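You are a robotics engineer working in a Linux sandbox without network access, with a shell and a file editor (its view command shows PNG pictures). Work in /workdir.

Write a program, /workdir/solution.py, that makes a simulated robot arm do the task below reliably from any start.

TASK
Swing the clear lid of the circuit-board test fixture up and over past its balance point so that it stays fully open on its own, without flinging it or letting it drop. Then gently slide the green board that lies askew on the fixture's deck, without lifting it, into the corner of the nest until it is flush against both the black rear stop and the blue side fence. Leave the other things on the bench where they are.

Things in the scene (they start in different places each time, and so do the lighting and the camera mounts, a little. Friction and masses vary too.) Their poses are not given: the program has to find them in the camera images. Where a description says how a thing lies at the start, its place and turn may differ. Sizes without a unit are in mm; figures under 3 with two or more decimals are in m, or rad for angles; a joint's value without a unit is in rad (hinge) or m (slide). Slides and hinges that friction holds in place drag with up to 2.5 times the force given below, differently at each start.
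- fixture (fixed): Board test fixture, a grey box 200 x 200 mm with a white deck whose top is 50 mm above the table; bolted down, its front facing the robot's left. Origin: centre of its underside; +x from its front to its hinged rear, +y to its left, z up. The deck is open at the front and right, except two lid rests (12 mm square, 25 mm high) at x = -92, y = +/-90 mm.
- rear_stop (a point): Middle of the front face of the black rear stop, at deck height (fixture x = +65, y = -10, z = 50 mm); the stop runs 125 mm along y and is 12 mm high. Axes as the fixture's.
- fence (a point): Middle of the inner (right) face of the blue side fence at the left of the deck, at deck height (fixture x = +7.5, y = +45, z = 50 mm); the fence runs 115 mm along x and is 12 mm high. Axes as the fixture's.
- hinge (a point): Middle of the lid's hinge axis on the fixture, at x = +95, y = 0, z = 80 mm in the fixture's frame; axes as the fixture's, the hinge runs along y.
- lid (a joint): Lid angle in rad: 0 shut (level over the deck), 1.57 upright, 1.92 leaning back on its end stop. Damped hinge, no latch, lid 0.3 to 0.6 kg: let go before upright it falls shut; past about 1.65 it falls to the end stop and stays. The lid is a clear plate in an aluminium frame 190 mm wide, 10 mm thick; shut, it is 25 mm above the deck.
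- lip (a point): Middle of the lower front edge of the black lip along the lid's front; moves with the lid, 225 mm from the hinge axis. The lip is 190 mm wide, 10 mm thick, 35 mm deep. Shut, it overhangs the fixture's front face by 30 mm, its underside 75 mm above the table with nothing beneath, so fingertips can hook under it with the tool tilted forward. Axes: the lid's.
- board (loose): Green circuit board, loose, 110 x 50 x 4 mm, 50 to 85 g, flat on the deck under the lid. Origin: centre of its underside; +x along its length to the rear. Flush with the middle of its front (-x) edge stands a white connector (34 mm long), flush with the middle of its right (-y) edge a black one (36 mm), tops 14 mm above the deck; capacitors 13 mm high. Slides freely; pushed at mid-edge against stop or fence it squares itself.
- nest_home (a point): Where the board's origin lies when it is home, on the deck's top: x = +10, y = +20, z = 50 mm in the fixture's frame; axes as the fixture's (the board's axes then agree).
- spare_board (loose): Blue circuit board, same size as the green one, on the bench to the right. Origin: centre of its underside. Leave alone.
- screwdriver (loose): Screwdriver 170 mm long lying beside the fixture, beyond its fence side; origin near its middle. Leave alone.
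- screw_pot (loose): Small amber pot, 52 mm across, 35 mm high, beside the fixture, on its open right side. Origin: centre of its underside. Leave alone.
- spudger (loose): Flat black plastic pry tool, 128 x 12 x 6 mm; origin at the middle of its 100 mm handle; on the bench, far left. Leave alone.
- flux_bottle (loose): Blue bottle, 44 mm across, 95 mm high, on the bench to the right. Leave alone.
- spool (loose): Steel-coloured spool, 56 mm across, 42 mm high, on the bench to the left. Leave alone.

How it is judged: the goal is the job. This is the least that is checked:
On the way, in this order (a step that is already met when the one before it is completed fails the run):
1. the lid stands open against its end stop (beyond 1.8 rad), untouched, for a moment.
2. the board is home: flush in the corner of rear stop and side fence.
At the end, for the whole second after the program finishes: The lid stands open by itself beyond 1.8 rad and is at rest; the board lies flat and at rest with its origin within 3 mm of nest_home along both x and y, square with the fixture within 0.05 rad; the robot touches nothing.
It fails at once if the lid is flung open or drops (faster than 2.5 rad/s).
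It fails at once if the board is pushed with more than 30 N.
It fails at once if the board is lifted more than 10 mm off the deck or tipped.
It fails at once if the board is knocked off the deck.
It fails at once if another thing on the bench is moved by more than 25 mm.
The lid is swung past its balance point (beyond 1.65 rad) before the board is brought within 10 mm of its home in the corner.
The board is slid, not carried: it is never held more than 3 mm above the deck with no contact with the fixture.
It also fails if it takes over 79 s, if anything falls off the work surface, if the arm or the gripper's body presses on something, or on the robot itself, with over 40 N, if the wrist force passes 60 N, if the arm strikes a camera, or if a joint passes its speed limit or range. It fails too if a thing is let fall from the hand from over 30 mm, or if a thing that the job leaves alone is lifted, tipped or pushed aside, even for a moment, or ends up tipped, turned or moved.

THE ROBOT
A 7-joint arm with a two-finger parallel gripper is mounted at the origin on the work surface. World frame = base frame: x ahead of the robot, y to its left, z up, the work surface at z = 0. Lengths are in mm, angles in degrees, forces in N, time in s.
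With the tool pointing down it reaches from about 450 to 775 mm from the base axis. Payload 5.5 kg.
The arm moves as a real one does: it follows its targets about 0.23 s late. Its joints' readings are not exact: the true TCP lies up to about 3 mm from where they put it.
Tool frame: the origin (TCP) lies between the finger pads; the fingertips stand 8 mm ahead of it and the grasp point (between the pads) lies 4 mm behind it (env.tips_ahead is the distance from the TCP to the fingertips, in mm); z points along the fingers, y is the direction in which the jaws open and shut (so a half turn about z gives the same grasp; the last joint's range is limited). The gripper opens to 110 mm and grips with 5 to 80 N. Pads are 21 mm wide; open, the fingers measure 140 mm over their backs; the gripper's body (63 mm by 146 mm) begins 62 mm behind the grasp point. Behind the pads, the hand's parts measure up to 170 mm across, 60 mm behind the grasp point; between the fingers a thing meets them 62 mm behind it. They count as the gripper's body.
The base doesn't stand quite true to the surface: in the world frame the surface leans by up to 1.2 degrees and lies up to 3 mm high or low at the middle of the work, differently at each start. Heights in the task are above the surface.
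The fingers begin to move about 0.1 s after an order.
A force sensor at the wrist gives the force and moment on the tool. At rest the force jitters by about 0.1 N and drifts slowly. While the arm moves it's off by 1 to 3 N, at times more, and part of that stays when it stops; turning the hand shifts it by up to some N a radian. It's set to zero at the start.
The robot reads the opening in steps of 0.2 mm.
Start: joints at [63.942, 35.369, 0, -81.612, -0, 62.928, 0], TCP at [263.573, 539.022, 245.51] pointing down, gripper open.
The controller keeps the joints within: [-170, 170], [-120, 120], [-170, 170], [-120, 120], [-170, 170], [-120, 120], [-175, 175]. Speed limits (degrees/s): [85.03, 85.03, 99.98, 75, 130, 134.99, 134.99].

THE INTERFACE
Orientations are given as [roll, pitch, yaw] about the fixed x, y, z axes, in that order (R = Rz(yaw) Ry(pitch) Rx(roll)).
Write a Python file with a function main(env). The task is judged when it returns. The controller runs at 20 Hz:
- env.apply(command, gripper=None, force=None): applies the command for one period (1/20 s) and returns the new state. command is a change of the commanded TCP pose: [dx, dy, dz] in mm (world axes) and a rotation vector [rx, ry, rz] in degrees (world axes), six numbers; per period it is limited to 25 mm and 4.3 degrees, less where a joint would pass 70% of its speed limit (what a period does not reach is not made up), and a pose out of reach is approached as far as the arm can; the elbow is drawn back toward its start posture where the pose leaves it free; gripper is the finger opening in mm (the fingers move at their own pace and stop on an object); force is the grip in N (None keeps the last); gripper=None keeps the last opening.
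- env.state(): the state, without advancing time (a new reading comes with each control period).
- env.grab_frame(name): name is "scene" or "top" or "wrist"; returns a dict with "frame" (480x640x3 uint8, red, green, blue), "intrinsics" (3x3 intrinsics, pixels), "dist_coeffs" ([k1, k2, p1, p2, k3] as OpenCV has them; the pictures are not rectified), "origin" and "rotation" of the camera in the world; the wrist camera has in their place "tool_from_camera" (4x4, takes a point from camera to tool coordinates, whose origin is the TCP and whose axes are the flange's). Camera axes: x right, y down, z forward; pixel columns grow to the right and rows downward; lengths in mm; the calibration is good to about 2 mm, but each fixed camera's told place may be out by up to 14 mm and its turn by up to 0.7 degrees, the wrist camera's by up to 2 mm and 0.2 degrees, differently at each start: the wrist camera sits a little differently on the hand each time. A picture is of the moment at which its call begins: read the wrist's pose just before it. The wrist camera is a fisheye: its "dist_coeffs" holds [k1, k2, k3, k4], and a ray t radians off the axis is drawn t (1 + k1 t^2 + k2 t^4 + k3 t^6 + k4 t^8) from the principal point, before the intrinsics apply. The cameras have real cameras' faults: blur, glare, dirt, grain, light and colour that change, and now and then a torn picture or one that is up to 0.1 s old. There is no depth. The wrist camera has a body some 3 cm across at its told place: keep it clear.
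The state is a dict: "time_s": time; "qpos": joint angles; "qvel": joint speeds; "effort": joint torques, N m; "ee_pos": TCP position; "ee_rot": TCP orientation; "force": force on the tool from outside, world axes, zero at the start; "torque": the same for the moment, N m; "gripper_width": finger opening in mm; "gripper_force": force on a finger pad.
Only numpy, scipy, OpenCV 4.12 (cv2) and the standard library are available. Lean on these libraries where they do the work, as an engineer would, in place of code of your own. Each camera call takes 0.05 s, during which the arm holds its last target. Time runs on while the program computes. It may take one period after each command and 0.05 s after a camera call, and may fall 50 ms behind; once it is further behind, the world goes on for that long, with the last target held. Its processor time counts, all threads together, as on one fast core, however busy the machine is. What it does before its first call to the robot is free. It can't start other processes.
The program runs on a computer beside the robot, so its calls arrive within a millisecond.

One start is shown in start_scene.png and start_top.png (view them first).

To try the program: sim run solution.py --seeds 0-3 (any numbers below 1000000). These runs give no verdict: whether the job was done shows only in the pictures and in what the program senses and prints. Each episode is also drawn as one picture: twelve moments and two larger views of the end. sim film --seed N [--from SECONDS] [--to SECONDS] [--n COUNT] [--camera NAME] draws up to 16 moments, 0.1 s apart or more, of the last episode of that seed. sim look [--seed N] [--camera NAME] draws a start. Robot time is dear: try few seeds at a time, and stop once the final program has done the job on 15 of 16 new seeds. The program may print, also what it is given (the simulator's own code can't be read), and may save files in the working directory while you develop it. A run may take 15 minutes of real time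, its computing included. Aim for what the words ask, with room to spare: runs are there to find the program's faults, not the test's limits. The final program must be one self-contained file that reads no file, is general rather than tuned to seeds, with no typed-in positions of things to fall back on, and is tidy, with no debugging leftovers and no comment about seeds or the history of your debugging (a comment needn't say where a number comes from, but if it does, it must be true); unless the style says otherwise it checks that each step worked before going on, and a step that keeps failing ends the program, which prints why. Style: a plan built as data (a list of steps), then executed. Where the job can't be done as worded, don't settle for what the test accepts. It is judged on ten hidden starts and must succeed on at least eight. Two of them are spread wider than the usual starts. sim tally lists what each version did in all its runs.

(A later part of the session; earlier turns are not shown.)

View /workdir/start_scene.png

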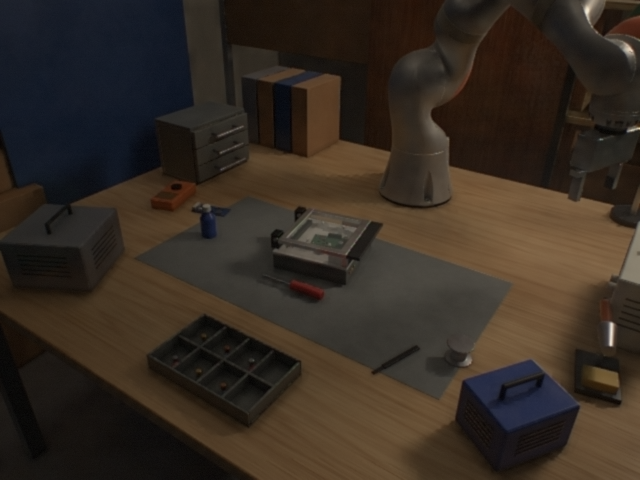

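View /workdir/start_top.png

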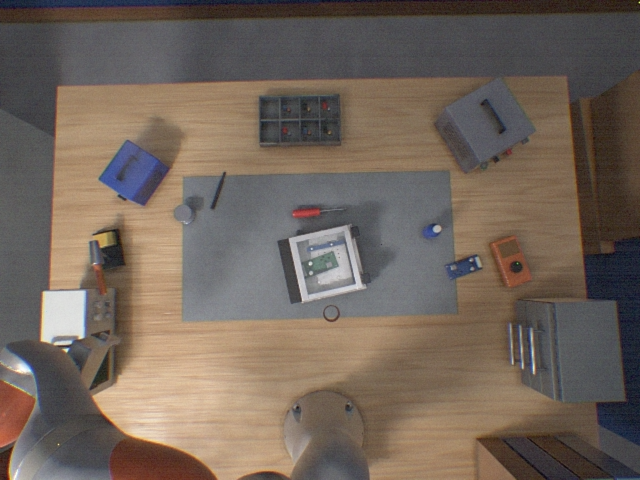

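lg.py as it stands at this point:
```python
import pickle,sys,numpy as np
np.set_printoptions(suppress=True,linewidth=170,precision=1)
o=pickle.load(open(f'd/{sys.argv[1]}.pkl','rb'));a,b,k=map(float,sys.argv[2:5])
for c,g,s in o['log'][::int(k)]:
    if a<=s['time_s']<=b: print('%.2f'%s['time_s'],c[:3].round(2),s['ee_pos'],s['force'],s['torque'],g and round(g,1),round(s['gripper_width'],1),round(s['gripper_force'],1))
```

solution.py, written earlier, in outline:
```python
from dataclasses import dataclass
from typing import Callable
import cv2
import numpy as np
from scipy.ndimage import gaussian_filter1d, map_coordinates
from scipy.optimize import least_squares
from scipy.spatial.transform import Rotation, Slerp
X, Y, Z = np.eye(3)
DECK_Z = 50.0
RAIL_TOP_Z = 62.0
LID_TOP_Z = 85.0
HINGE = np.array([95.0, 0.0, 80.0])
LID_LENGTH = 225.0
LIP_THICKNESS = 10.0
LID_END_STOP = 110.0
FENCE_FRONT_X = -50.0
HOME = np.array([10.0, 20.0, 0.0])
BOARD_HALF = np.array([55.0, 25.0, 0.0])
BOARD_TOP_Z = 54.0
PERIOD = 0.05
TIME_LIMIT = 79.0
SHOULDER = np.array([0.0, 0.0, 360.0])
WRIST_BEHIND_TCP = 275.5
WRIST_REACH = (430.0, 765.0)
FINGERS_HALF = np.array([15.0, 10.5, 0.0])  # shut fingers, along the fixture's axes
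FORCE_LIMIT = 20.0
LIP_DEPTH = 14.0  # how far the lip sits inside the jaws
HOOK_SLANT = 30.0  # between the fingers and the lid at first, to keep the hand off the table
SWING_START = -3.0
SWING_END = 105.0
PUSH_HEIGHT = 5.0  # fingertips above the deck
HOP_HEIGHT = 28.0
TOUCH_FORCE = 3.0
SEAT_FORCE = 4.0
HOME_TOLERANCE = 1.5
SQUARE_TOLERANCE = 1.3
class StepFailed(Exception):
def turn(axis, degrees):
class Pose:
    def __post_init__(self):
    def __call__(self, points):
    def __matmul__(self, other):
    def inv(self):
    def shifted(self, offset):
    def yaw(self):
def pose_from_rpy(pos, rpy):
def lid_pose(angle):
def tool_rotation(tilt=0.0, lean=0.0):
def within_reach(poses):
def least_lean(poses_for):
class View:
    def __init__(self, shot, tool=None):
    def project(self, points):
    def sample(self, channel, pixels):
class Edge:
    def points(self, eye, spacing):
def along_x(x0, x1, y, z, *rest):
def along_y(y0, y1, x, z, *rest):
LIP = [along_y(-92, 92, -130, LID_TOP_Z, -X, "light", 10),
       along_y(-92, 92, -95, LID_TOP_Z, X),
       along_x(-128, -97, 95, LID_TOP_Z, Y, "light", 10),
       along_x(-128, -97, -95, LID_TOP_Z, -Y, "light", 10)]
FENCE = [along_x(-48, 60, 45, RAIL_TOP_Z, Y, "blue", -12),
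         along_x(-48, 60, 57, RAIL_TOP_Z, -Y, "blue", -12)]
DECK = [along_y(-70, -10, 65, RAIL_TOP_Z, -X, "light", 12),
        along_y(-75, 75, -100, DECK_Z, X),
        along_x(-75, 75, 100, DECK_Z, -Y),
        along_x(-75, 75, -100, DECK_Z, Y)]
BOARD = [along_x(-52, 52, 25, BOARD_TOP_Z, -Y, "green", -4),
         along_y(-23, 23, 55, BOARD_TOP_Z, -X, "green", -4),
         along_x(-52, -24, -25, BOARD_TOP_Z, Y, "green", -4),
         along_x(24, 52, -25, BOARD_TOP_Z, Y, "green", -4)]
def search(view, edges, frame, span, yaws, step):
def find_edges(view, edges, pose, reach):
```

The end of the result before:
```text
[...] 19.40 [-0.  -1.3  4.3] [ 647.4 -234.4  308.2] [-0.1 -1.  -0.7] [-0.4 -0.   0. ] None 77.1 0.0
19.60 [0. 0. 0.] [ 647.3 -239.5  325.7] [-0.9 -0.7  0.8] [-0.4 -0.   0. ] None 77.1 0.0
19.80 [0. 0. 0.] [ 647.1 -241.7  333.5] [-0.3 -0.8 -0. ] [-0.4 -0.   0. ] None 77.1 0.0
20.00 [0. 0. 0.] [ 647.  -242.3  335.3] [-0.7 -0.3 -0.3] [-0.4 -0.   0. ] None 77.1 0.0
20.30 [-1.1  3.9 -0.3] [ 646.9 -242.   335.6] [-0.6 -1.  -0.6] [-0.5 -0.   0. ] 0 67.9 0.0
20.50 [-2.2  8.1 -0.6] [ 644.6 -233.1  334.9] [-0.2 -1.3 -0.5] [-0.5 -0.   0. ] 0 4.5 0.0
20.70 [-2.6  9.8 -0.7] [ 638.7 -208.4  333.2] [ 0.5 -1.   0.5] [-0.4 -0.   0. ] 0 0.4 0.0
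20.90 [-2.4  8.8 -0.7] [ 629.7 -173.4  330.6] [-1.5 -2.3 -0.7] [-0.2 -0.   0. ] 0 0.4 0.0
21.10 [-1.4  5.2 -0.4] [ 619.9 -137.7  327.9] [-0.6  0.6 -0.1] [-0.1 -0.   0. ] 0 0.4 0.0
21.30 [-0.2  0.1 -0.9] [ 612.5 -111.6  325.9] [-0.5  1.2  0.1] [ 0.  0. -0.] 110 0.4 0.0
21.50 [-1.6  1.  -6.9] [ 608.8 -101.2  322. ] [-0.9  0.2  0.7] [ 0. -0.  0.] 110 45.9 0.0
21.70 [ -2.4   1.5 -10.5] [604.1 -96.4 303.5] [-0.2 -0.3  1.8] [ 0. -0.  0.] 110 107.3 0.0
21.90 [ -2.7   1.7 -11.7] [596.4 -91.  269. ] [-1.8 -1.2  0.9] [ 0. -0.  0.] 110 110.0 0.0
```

View /workdir/pics/film_5_1.png

```bash
cd /workdir; python3 lg.py r9334 25.5 31.5 1 | cut -c1-110;python3 lg.py r9334 35.5 37.5 1| cut -c1-110; cat > t4.py <<'E'
from solution import *
import pickle,sys
np.set_printoptions(suppress=True,linewidth=150)
def draw(f,v,items,S=1.5):
    im=cv2.resize(cv2.normalize(f['frame'][...,::-1].copy(),None,0,255,cv2.NORM_MINMAX),None,fx=S,fy=S,interpolation=cv2.INTER_CUBIC)
    for edges,pose in items:
      for e in edges:
        for u in v.project(pose(e.points(pose.inv()(v.camera.pos),6))): cv2.circle(im,tuple(np.clip((u+.5)*S,-1e4,1e4).astype(int).tolist()),1,(0,0,255),-1)
    return im
def load(n):
    o=pickle.load(open(f'd/{n}.pkl','rb'))
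    return [f for s,f in o['views']],[View(f,pose_from_rpy(s['ee_pos'],s['ee_rot'])) for s,f in o['views']]
if __name__=='__main__':
    fs,vs=load('r9334'); F=pose_from_rpy([649.9,-67.7,-2.3],[-.5,-.09,-75.08])
    ims=[draw(fs[0],vs[0],[(LIP+FENCE,F)]),draw(fs[4],vs[4],[(LIP,F@lid_pose(110))]),draw(fs[6],vs[6],[(DECK+FENCE,F),(BOARD,F@Pose([-21.83,-8.74,0],turn(Z,-2.29)))]),draw(fs[8],vs[8],[(DECK+FENCE,F),(BOARD,F@Pose([10,20,0],turn(Z,0)))])]
    cv2.imwrite('pics/m.png',np.vstack([np.hstack(ims[:2]),np.hstack(ims[2:])]))
E
python3 t4.py
```

View /workdir/pics/m.png

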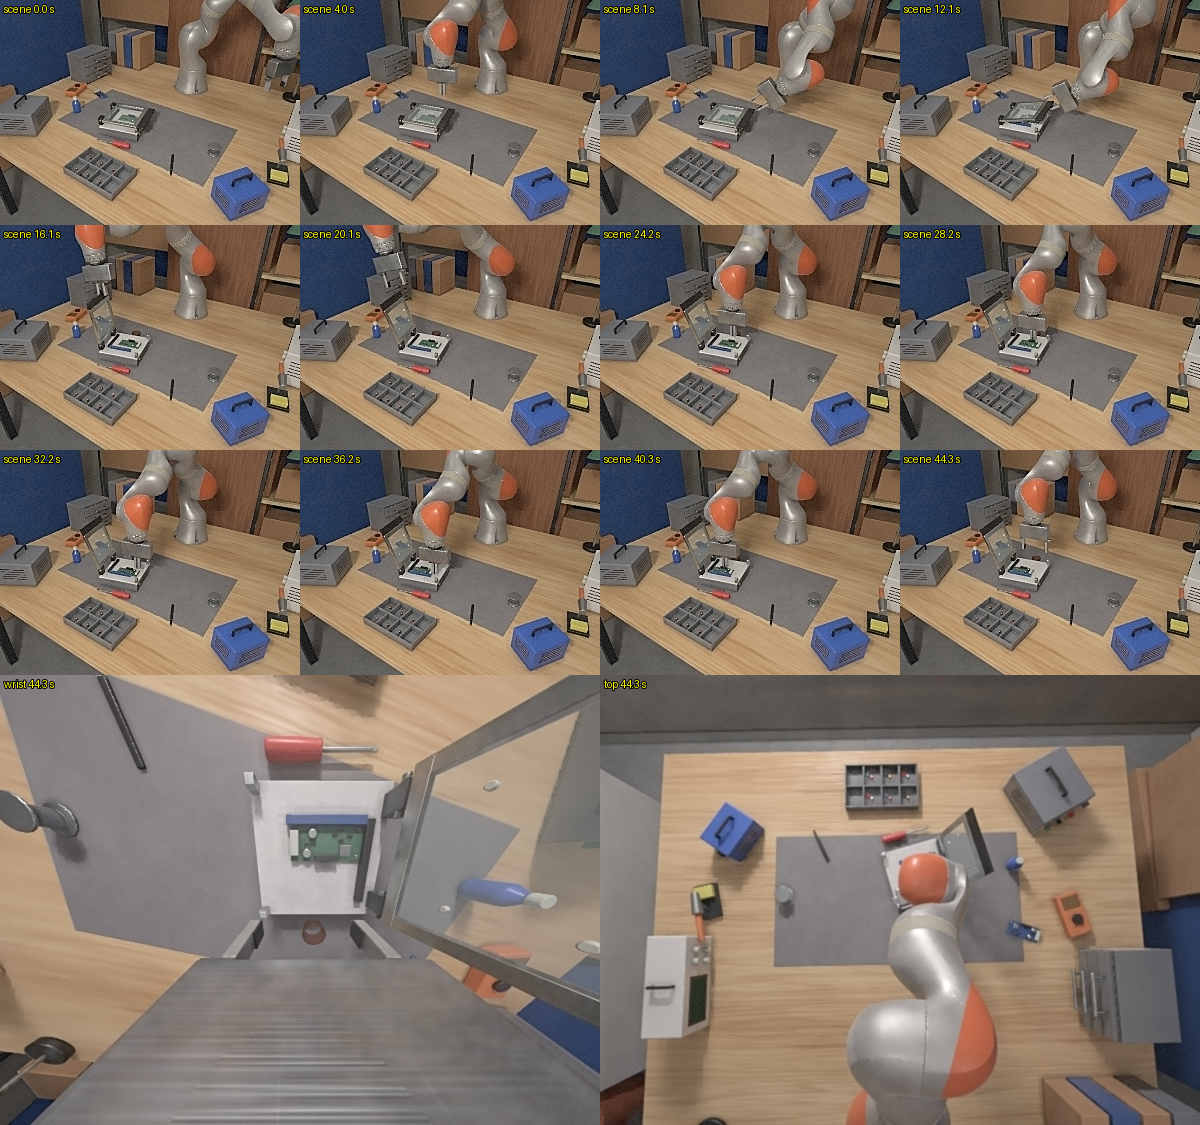

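```text
25.52 [-0.  -0.  -0.3] [593.3 -59.   65.7] [-0.6  0.  -0.1] [ 0. -0. -0.] None 0.4 0.0
25.57 [-0.  -0.  -0.2] [593.3 -59.   65.4] [-0.5  0.   0.2] [ 0. -0.  0.] None 0.4 0.0
25.62 [-0.  -0.  -0.2] [593.3 -59.1  65.2] [-0.4  0.1  0.1] [ 0. -0. -0.] None 0.4 0.0
25.67 [-0.  -0.  -0.2] [593.3 -59.   64.9] [-0.4 -0.1  0.1] [ 0. -0. -0.] None 0.4 0.0
25.72 [-0.  -0.  -0.2] [593.3 -59.   64.7] [-0.4 -0.1 -0. ] [ 0. -0.  0.] None 0.4 0.0
25.77 [-0.  -0.  -0.2] [593.3 -59.   64.4] [-0.5  0.1  0. ] [ 0. -0. -0.] None 0.4 0.0
25.82 [-0.  -0.  -0.2] [593.3 -59.   64.2] [-0.6  0.1  0.2] [ 0. -0.  0.] None 0.4 0.0
25.87 [-0.  -0.  -0.2] [593.3 -59.   64. ] [-0.5  0.2  0.1] [ 0. -0. -0.] None 0.4 0.0
25.92 [-0.  -0.  -0.2] [593.3 -59.1  63.7] [-0.4  0.   0.1] [ 0. -0. -0.] None 0.4 0.0
25.97 [-0.  -0.  -0.2] [593.3 -59.   63.5] [-0.5  0.1  0.2] [ 0. -0. -0.] None 0.4 0.0
26.02 [-0.  -0.  -0.2] [593.3 -59.1  63.3] [-0.5 -0.   0.2] [ 0. -0.  0.] None 0.4 0.0
26.07 [-0.  -0.  -0.2] [593.3 -59.1  63.1] [-0.3 -0.1  0.2] [ 0. -0.  0.] None 0.4 0.0
26.12 [-0.  -0.  -0.2] [593.3 -59.   62.9] [-0.5 -0.2  0. ] [ 0. -0. -0.] None 0.4 0.0
26.17 [-0.  -0.  -0.2] [593.3 -59.1  62.7] [-0.6 -0.   0.1] [ 0. -0.  0.] None 0.4 0.0
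26.22 [-0.  -0.  -0.2] [593.3 -59.1  62.6] [-0.4 -0.1  0.1] [ 0. -0. -0.] None 0.4 0.0
26.27 [-0.  -0.  -0.2] [593.3 -59.1  62.3] [-0.4 -0.2  0. ] [ 0. -0.  0.] None 0.4 0.0
26.32 [-0.  -0.  -0.2] [593.3 -59.1  62.1] [-0.4 -0.1  0. ] [ 0. -0.  0.] None 0.4 0.0
26.37 [-0.  -0.  -0.2] [593.3 -59.1  61.9] [-0.6 -0.   0. ] [ 0. -0.  0.] None 0.4 0.0
26.42 [-0.  -0.  -0.2] [593.3 -59.1  61.7] [-0.7 -0.2 -0. ] [ 0. -0.  0.] None 0.4 0.0
26.47 [-0.  -0.  -0.2] [593.3 -59.1  61.6] [-0.6  0.1 -0.1] [ 0. -0.  0.] None 0.4 0.0
26.52 [-0.  -0.  -0.2] [593.3 -59.1  61.3] [-0.4 -0.1  0. ] [ 0. -0.  0.] None 0.4 0.0
26.57 [-0.  -0.  -0.2] [593.3 -59.1  61.2] [-0.5 -0.1 -0.1] [ 0. -0. -0.] None 0.4 0.0
26.62 [-0.  -0.  -0.2] [593.3 -59.1  60.9] [-0.5 -0.1 -0.1] [ 0. -0.  0.] None 0.4 0.0
26.67 [-0.  -0.  -0.2] [593.2 -59.1  60.7] [-0.6 -0.1  0.1] [ 0. -0.  0.] None 0.4 0.0
26.72 [-0.  -0.  -0.2] [593.3 -59.1  60.5] [-0.7 -0.1  0.1] [ 0. -0.  0.] None 0.4 0.0
26.77 [-0.  -0.  -0.2] [593.2 -59.1  60.3] [-0.6 -0.2  0.3] [ 0. -0. -0.] None 0.4 0.0
26.82 [-0.  -0.  -0.2] [593.3 -59.1  60.1] [-0.6 -0.3  0.1] [ 0. -0. -0.] None 0.4 0.0
26.87 [-0.  -0.  -0.2] [593.3 -59.1  59.9] [-0.6 -0.2  0.2] [ 0. -0.  0.] None 0.4 0.0
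26.92 [-0.  -0.  -0.2] [593.3 -59.1  59.7] [-0.6 -0.1  0.3] [ 0. -0. -0.] None 0.4 0.0
26.97 [-0.  -0.  -0.2] [593.3 -59.1  59.5] [-0.7 -0.1  0.2] [ 0. -0.  0.] None 0.4 0.0
27.02 [-0.  -0.  -0.2] [593.3 -59.1  59.3] [-0.5 -0.1  0.1] [ 0. -0.  0.] None 0.4 0.0
27.07 [-0.  -0.  -0.2] [593.3 -59.   59.1] [-0.6 -0.1  0.2] [ 0. -0.  0.] None 0.4 0.0
27.12 [-0.  -0.  -0.2] [593.3 -59.1  59. ] [-0.6 -0.2  0.3] [ 0. -0. -0.] None 0.4 0.0
27.17 [-0.  -0.  -0.2] [593.2 -59.1  58.7] [-0.5 -0.2  0.2] [ 0. -0.  0.] None 0.4 0.0
27.22 [-0.  -0.  -0.2] [593.2 -59.1  58.5] [-0.5 -0.3  0.1] [ 0. -0.  0.] None 0.4 0.0
27.27 [-0.  -0.  -0.2] [593.2 -59.1  58.3] [-0.6 -0.2  0.1] [ 0. -0.  0.] None 0.4 0.0
27.32 [-0.  -0.  -0.2] [593.2 -59.1  58.1] [-0.5 -0.2  0.2] [ 0. -0. -0.] None 0.4 0.0
27.37 [-0.  -0.  -0.2] [593.2 -59.1  57.9] [-0.7 -0.2  0.2] [ 0. -0.  0.] None 0.4 0.0
27.42 [-0.  -0.  -0.2] [593.3 -59.1  57.8] [-0.6 -0.1  0.1] [ 0. -0.  0.] None 0.4 0.0
27.47 [-0.  -0.  -0.2] [593.2 -59.   57.5] [-0.7 -0.1 -0. ] [ 0. -0.  0.] None 0.4 0.0
27.52 [-0.  -0.  -0.2] [593.2 -59.   57.3] [-0.6 -0.3  0.1] [-0. -0.  0.] None 0.4 0.0
27.57 [-0.  -0.  -0.2] [593.3 -59.1  57.2] [-0.7 -0.2  0. ] [ 0. -0.  0.] None 0.4 0.0
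27.62 [-0.  -0.  -0.2] [593.3 -59.1  56.9] [-0.5 -0.1  0.2] [ 0. -0.  0.] None 0.4 0.0
27.67 [-0.  -0.  -0.2] [593.2 -59.1  56.7] [-0.5 -0.2  0.2] [ 0. -0.  0.] None 0.4 0.0
27.72 [-0.  -0.  -0.2] [593.2 -59.1  56.5] [-0.7 -0.1  0.1] [ 0. -0.  0.] None 0.4 0.0
27.77 [-0.  -0.  -0.2] [593.2 -59.1  56.4] [-1.9 -0.   6. ] [0.1 0.3 0. ] None 0.4 3.0
27.82 [0.  0.  1.9] [593.2 -59.1  56.3] [-3.9  0.2 12.7] [0.1 0.8 0. ] None 0.4 6.2
27.87 [0.  0.  0.6] [593.2 -59.1  56.3] [-3.3  0.1  8.5] [0.1 0.6 0. ] None 0.4 4.2
27.92 [0.  0.  1.4] [593.2 -59.1  56.5] [-0.8 -0.1 -0.2] [ 0. -0.  0.] None 0.4 0.0
27.97 [0.  0.  1.4] [593.2 -59.   56.9] [-0.7 -0.  -0.2] [ 0. -0.  0.] None 0.4 0.0
28.02 [0.  0.  0.6] [593.2 -59.1  57.5] [-0.6  0.   0.1] [ 0. -0.  0.] None 0.4 0.0
28.07 [0. 0. 0.] [593.3 -59.1  58.4] [-0.4 -0.2  0.1] [ 0. -0. -0.] None 0.4 0.0
28.12 [0. 0. 0.] [593.3 -59.1  59.2] [-0.3  0.   0.4] [ 0. -0.  0.] None 0.4 0.0
28.17 [0. 0. 0.] [593.3 -59.1  59.8] [-0.6  0.1  0.1] [-0. -0. -0.] None 0.4 0.0
28.22 [0. 0. 0.] [593.3 -59.1  60.3] [-0.5  0.2  0.2] [ 0. -0. -0.] None 0.4 0.0
28.27 [0. 0. 0.] [593.3 -59.1  60.6] [-0.5 -0.2  0.1] [ 0. -0.  0.] None 0.4 0.0
28.32 [0. 0. 0.] [593.3 -59.1  60.9] [-0.3 -0.3 -0. ] [ 0. -0.  0.] None 0.4 0.0
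28.37 [0. 0. 0.] [593.3 -59.1  61. ] [-0.4 -0.3 -0.1] [ 0. -0. -0.] None 0.4 0.0
28.42 [ 0.1  0.  -0. ] [593.3 -59.1  61.1] [-0.4 -0.2 -0. ] [ 0. -0.  0.] None 0.4 0.0
28.47 [ 0.3  0.1 -0. ] [593.3 -59.1  61.3] [-0.4 -0.2  0. ] [ 0. -0.  0.] None 0.4 0.0
28.52 [ 0.4  0.1 -0. ] [593.4 -59.1  61.3] [-0.4 -0.3  0.2] [ 0. -0.  0.] None 0.4 0.0
28.57 [ 0.6  0.1 -0. ] [593.5 -59.1  61.3] [-0.6 -0.4 -0.1] [ 0. -0.  0.] None 0.4 0.0
28.62 [ 0.7  0.2 -0. ] [593.6 -59.   61.3] [-0.7 -0.2  0. ] [ 0. -0.  0.] None 0.4 0.0
28.67 [ 0.9  0.2 -0. ] [593.9 -58.9  61.3] [-0.7 -0.3 -0.1] [ 0. -0.  0.] None 0.4 0.0
28.72 [ 1.   0.3 -0. ] [594.4 -58.8  61.4] [-0.7 -0.2  0.1] [ 0. -0.  0.] None 0.4 0.0
28.77 [ 1.2  0.3 -0. ] [594.9 -58.6  61.3] [-0.5 -0.1  0.4] [ 0. -0.  0.] None 0.4 0.0
28.82 [ 1.2  0.3 -0. ] [595.6 -58.5  61.3] [-0.6 -0.1  0. ] [ 0. -0.  0.] None 0.4 0.0
28.87 [ 1.2  0.3 -0. ] [596.4 -58.3  61.3] [-0.7 -0.2  0.3] [-0. -0.  0.] None 0.4 0.0
28.92 [ 1.2  0.3 -0. ] [597.4 -58.   61.3] [-0.9 -0.2  0. ] [ 0. -0. -0.] None 0.4 0.0
28.97 [ 1.2  0.3 -0. ] [598.4 -57.7  61.3] [-0.7 -0.3 -0.1] [ 0. -0.  0.] None 0.4 0.0
29.02 [ 1.2  0.3 -0. ] [599.4 -57.4  61.3] [-0.7 -0.2 -0.1] [-0.  0.  0.] None 0.4 0.0
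29.07 [ 1.2  0.3 -0. ] [600.6 -57.1  61.3] [-0.5 -0.1 -0.3] [-0.  0. -0.] None 0.4 0.0
29.12 [ 1.2  0.3 -0. ] [601.7 -56.8  61.3] [-0.4  0.  -0.2] [ 0.  0. -0.] None 0.4 0.0
29.17 [ 1.2  0.3 -0. ] [602.9 -56.5  61.3] [-0.8  0.1 -0. ] [ 0. -0.  0.] None 0.4 0.0
29.22 [ 1.2  0.3 -0. ] [604.1 -56.2  61.2] [-1.2  0.1 -0.3] [ 0.  0. -0.] None 0.4 0.0
29.27 [ 1.2  0.3 -0. ] [605.2 -55.9  61.3] [-0.9 -0.2 -0.3] [ 0. -0.  0.] None 0.4 0.0
29.32 [ 1.2  0.3 -0. ] [606.4 -55.6  61.2] [-1.  -0.4 -0.1] [ 0.  0. -0.] None 0.4 0.0
29.37 [ 1.2  0.3 -0. ] [607.6 -55.2  61.2] [-0.8  0.2 -0. ] [-0.  0.  0.] None 0.4 0.0
29.42 [ 1.2  0.3 -0. ] [608.8 -55.   61.2] [-0.7  0.1 -0. ] [-0.  0.  0.] None 0.4 0.0
29.47 [ 1.2  0.3 -0. ] [610.1 -54.6  61.2] [-0.8  0.  -0.1] [-0.  0. -0.] None 0.4 0.0
29.52 [ 1.2  0.3 -0. ] [611.3 -54.3  61.2] [-0.7  0.  -0.3] [0. 0. 0.] None 0.4 0.0
29.57 [ 1.2  0.3 -0. ] [612.5 -54.   61.2] [-0.3 -0.2 -0.1] [-0.  0.  0.] None 0.4 0.0
29.62 [ 1.2  0.3 -0. ] [613.7 -53.6  61.2] [-0.5 -0.2 -0.1] [ 0. -0.  0.] None 0.4 0.0
29.67 [ 1.2  0.3 -0. ] [614.9 -53.3  61.2] [-0.2 -0.1 -0. ] [-0.  0.  0.] None 0.4 0.0
29.72 [ 1.1  0.3 -0. ] [616.1 -53.   61.1] [-0.6 -0.   0.2] [0. 0. 0.] None 0.4 0.0
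29.77 [ 1.   0.3 -0. ] [617.3 -52.7  61.1] [-1.1 -0.1 -0.1] [ 0. -0.  0.] None 0.4 0.0
29.82 [ 0.8  0.2 -0. ] [618.4 -52.4  61.1] [-0.8 -0.1 -0.3] [0. 0. 0.] None 0.4 0.0
29.87 [ 0.7  0.2 -0. ] [619.6 -52.1  61.1] [-0.5  0.1  0.5] [0. 0. 0.] None 0.4 0.0
29.92 [ 0.6  0.2 -0. ] [620.6 -51.8  61.1] [-0.7 -0.6 -0. ] [-0. -0.  0.] None 0.4 0.0
29.97 [ 0.5  0.1 -0. ] [621.5 -51.6  61.1] [-0.4  0.1  0.2] [0. 0. 0.] None 0.4 0.0
30.02 [ 0.4  0.1 -0. ] [622.4 -51.3  61.1] [-0.5 -0.  -0.1] [ 0. -0. -0.] None 0.4 0.0
30.07 [ 0.3  0.1 -0. ] [623.2 -51.1  61.1] [-0.7 -0.1  0.3] [0. 0. 0.] None 0.4 0.0
30.12 [ 0.2  0.1 -0. ] [623.8 -51.   61.1] [-0.9 -0.1  0.1] [ 0.  0. -0.] None 0.4 0.0
30.17 [ 0.2  0.1 -0. ] [624.4 -50.8  61.1] [-0.9 -0.1 -0. ] [ 0. -0.  0.] None 0.4 0.0
30.22 [ 0.2  0.1 -0. ] [624.8 -50.7  61.1] [-0.7  0.  -0. ] [ 0. -0.  0.] None 0.4 0.0
30.27 [ 0.2  0.1 -0. ] [625.2 -50.5  61.1] [-0.6 -0.   0.1] [ 0. -0.  0.] None 0.4 0.0
30.32 [ 0.2  0.1 -0. ] [625.5 -50.5  61.1] [-0.7  0.  -0.1] [ 0. -0. -0.] None 0.4 0.0
30.37 [ 0.2  0.1 -0. ] [625.8 -50.4  61. ] [-0.6 -0.   0. ] [ 0. -0.  0.] None 0.4 0.0
30.42 [ 0.2  0.1 -0. ] [626.1 -50.3  61.1] [-0.6  0.1 -0.2] [ 0.  0. -0.] None 0.4 0.0
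30.47 [ 0.2  0.1 -0. ] [626.3 -50.3  61.1] [-0.5 -0.  -0.1] [-0. -0.  0.] None 0.4 0.0
30.52 [ 0.2  0.1 -0. ] [626.6 -50.2  61.1] [-0.7 -0.1 -0.1] [ 0.  0. -0.] None 0.4 0.0
30.57 [ 0.2  0.1 -0. ] [626.7 -50.2  61.1] [-0.6 -0.  -0.1] [ 0.  0. -0.] None 0.4 0.0
30.62 [ 0.2  0.1 -0. ] [627.  -50.1  61.1] [-0.7 -0.   0.3] [ 0. -0. -0.] None 0.4 0.0
30.67 [ 0.2  0.1 -0. ] [627.2 -50.1  61. ] [-0.8  0.1 -0. ] [ 0.  0. -0.] None 0.4 0.0
30.72 [ 0.2  0.1 -0. ] [627.4 -50.   61. ] [-0.7  0.2 -0.1] [ 0.  0. -0.] None 0.4 0.0
30.77 [ 0.2  0.1 -0. ] [627.5 -49.9  61.1] [-3.5 -0.5  1.5] [-0.1  0.5 -0. ] None 0.4 1.4
30.82 [ 0.2  0.1 -0. ] [627.5 -50.   61. ] [-5.8 -1.   3.9] [-0.2  1.  -0. ] None 0.4 2.6
30.87 [-2.1 -0.6  0. ] [627.6 -49.9  61. ] [-8.2 -1.4  5.8] [-0.3  1.4 -0. ] None 0.4 3.9
30.92 [-0.8 -0.2  0. ] [627.6 -50.   61. ] [-6.4 -1.   5.1] [-0.2  1.1 -0. ] None 0.4 3.1
30.97 [-1.7 -0.4  0. ] [627.5 -50.   61. ] [-1.  -0.4  0.5] [-0.1  0.1 -0. ] None 0.4 0.4
31.02 [-1.7 -0.4  0. ] [627.1 -50.1  61.1] [-0.3 -0.  -0.2] [ 0. -0. -0.] None 0.4 0.0
31.07 [-0.8 -0.2  0. ] [626.3 -50.3  61. ] [-0.4  0.1 -0. ] [ 0. -0.  0.] None 0.4 0.0
31.12 [0.  0.  0.8] [625.3 -50.5  61. ] [-0.4  0.1 -0.2] [ 0. -0. -0.] 0 0.4 0.0
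31.17 [0.  0.  2.1] [624.4 -50.8  61.1] [-0.8 -0.  -0.1] [-0. -0. -0.] 0 0.4 0.0
31.22 [0.  0.  3.1] [623.6 -51.1  61.4] [-0.8 -0.  -0.1] [ 0. -0.  0.] 0 0.4 0.0
31.27 [0.  0.  3.6] [622.9 -51.1  62.2] [-0.6  0.  -0.4] [-0. -0.  0.] 0 0.4 0.0
31.32 [0.  0.  3.8] [622.6 -51.2  63.5] [-0.8  0.  -0.5] [ 0. -0.  0.] 0 0.4 0.0
31.37 [0.  0.  3.6] [622.3 -51.3  65.5] [-0.7  0.2  0.2] [ 0. -0.  0.] 0 0.4 0.0
31.42 [0.  0.  3.1] [622.2 -51.3  68. ] [-0.7 -0.3  0.3] [ 0. -0. -0.] 0 0.4 0.0
31.47 [0.  0.  2.1] [622.  -51.4  70.8] [-0.8  0.1  0.2] [ 0. -0.  0.] 0 0.4 0.0
35.52 [ 0.1 -0.2  0. ] [653.3  -1.   60.7] [-0.7 -0.2  0.1] [ 0. -0.  0.] None 0.4 0.0
35.57 [ 0.1 -0.2  0. ] [653.4  -1.2  60.7] [-0.9  0.   0.1] [ 0. -0. -0.] None 0.4 0.0
35.62 [ 0.1 -0.2  0. ] [653.5  -1.4  60.7] [-0.8 -0.   0.1] [ 0. -0.  0.] None 0.4 0.0
35.67 [ 0.1 -0.2  0. ] [653.5  -1.6  60.7] [-0.6  0.1  0.2] [ 0. -0.  0.] None 0.4 0.0
35.72 [ 0.1 -0.2  0. ] [653.6  -1.8  60.7] [-0.8  0.   0.3] [ 0. -0. -0.] None 0.4 0.0
35.77 [ 0.1 -0.2  0. ] [653.6  -2.   60.7] [-0.8  0.1  0.2] [ 0. -0. -0.] None 0.4 0.0
35.82 [ 0.1 -0.2  0. ] [653.7  -2.2  60.6] [-0.8 -0.1  0. ] [ 0. -0. -0.] None 0.4 0.0
35.87 [ 0.1 -0.2  0. ] [653.7  -2.5  60.7] [-0.9  0.2  0.1] [ 0. -0. -0.] None 0.4 0.0
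35.92 [ 0.1 -0.2  0. ] [653.8  -2.6  60.7] [-0.9  0.1  0.2] [ 0. -0. -0.] None 0.4 0.0
35.97 [ 0.1 -0.2  0. ] [653.8  -2.8  60.7] [-0.9  0.1  0.2] [ 0. -0.  0.] None 0.4 0.0
36.02 [ 0.1 -0.2  0. ] [653.9  -3.1  60.6] [-0.8  0.   0. ] [ 0. -0.  0.] None 0.4 0.0
36.07 [ 0.1 -0.2  0. ] [653.9  -3.2  60.7] [-0.8  0.2  0.1] [ 0. -0.  0.] None 0.4 0.0
36.12 [ 0.1 -0.2  0. ] [654.   -3.4  60.6] [-1.   0.   0.1] [ 0. -0.  0.] None 0.4 0.0
36.17 [ 0.1 -0.2  0. ] [654.   -3.6  60.6] [-0.9  0.1 -0. ] [ 0. -0.  0.] None 0.4 0.0
36.22 [ 0.1 -0.2  0. ] [654.1  -3.8  60.7] [-0.9  0.1 -0.1] [ 0. -0. -0.] None 0.4 0.0
36.27 [ 0.1 -0.2  0. ] [654.2  -4.   60.7] [-1.   0.1  0.1] [ 0. -0.  0.] None 0.4 0.0
36.32 [ 0.1 -0.2  0. ] [654.2  -4.2  60.7] [-0.8  0.  -0. ] [ 0. -0. -0.] None 0.4 0.0
36.37 [ 0.1 -0.2  0. ] [654.2  -4.4  60.7] [-0.9 -0.2  0.2] [ 0. -0.  0.] None 0.4 0.0
36.42 [ 0.1 -0.2  0. ] [654.3  -4.6  60.7] [-0.6 -0.2 -0. ] [ 0. -0.  0.] None 0.4 0.0
36.47 [ 0.1 -0.2  0. ] [654.4  -4.8  60.7] [-0.9 -0.1  0.2] [ 0. -0. -0.] None 0.4 0.0
36.52 [ 0.1 -0.2  0. ] [654.4  -5.   60.7] [-0.7 -0.  -0.1] [ 0. -0.  0.] None 0.4 0.0
36.57 [ 0.1 -0.2  0. ] [654.4  -5.1  60.6] [-0.7  0.7 -0.1] [ 0.2 -0.  -0. ] None 0.4 0.5
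36.62 [ 0.1 -0.2  0. ] [654.5  -5.2  60.7] [-1.3  3.   0.3] [0.6 0.1 0. ] None 0.4 1.5
36.67 [ 0.1 -0.2  0. ] [654.5  -5.3  60.6] [-1.7  4.7  0.9] [ 1.   0.2 -0. ] None 0.4 2.5
36.72 [-0.6  2.1 -0. ] [654.6  -5.3  60.7] [-2.3  6.4  1.2] [ 1.3  0.3 -0. ] None 0.4 3.4
36.77 [-0.2  0.8 -0. ] [654.5  -5.2  60.6] [-1.6  5.1  1.1] [ 1.   0.2 -0. ] None 0.4 2.6
36.82 [-0.4  1.7 -0. ] [654.5  -5.1  60.7] [-0.8  1.4 -0.1] [0.3 0.  0. ] None 0.4 0.8
36.87 [-0.4  1.7 -0. ] [654.4  -4.8  60.7] [-0.6 -0.7  0.1] [-0. -0. -0.] None 0.4 0.0
36.92 [-0.2  0.8 -0. ] [654.2  -4.1  60.7] [-1.  -0.6  0.1] [-0. -0.  0.] None 0.4 0.0
36.97 [0.  0.  0.8] [653.9  -3.1  60.7] [-0.9  0.1  0.5] [ 0. -0.  0.] 0 0.4 0.0
37.02 [0.  0.  2.1] [653.6  -2.1  60.7] [-0.7 -0.2  0.4] [ 0. -0.  0.] 0 0.4 0.0
37.07 [0.  0.  3.1] [653.4  -1.3  61. ] [-0.8 -0.  -0.3] [ 0. -0.  0.] 0 0.4 0.0
37.12 [0.  0.  3.6] [653.2  -0.7  61.7] [-0.8 -0.1 -0.8] [ 0. -0.  0.] 0 0.4 0.0
37.17 [0.  0.  3.8] [653.1  -0.3  63.1] [-0.5  0.4 -0.5] [ 0. -0.  0.] 0 0.4 0.0
37.22 [0.  0.  3.6] [653.1  -0.   65. ] [-0.6 -0.3 -0.5] [ 0. -0. -0.] 0 0.4 0.0
37.27 [0.  0.  3.1] [653.1   0.1  67.5] [-1.   0.1  0.2] [ 0. -0.  0.] 0 0.4 0.0
37.32 [0.  0.  2.1] [653.1   0.3  70.3] [-0.7  0.4 -0.1] [ 0. -0. -0.] 0 0.4 0.0
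37.37 [0.  0.  0.8] [653.1   0.4  73.3] [-0.5  1.   0.3] [ 0. -0. -0.] 0 0.4 0.0
37.42 [-0.2 -0.8  0. ] [653.2   0.5  76. ] [-0.2  0.6  1. ] [ 0. -0. -0.] None 0.4 0.0
37.47 [-0.6 -2.4  0. ] [653.2   0.4  78.3] [-0.4  0.1  1. ] [ 0. -0.  0.] None 0.4 0.0
```

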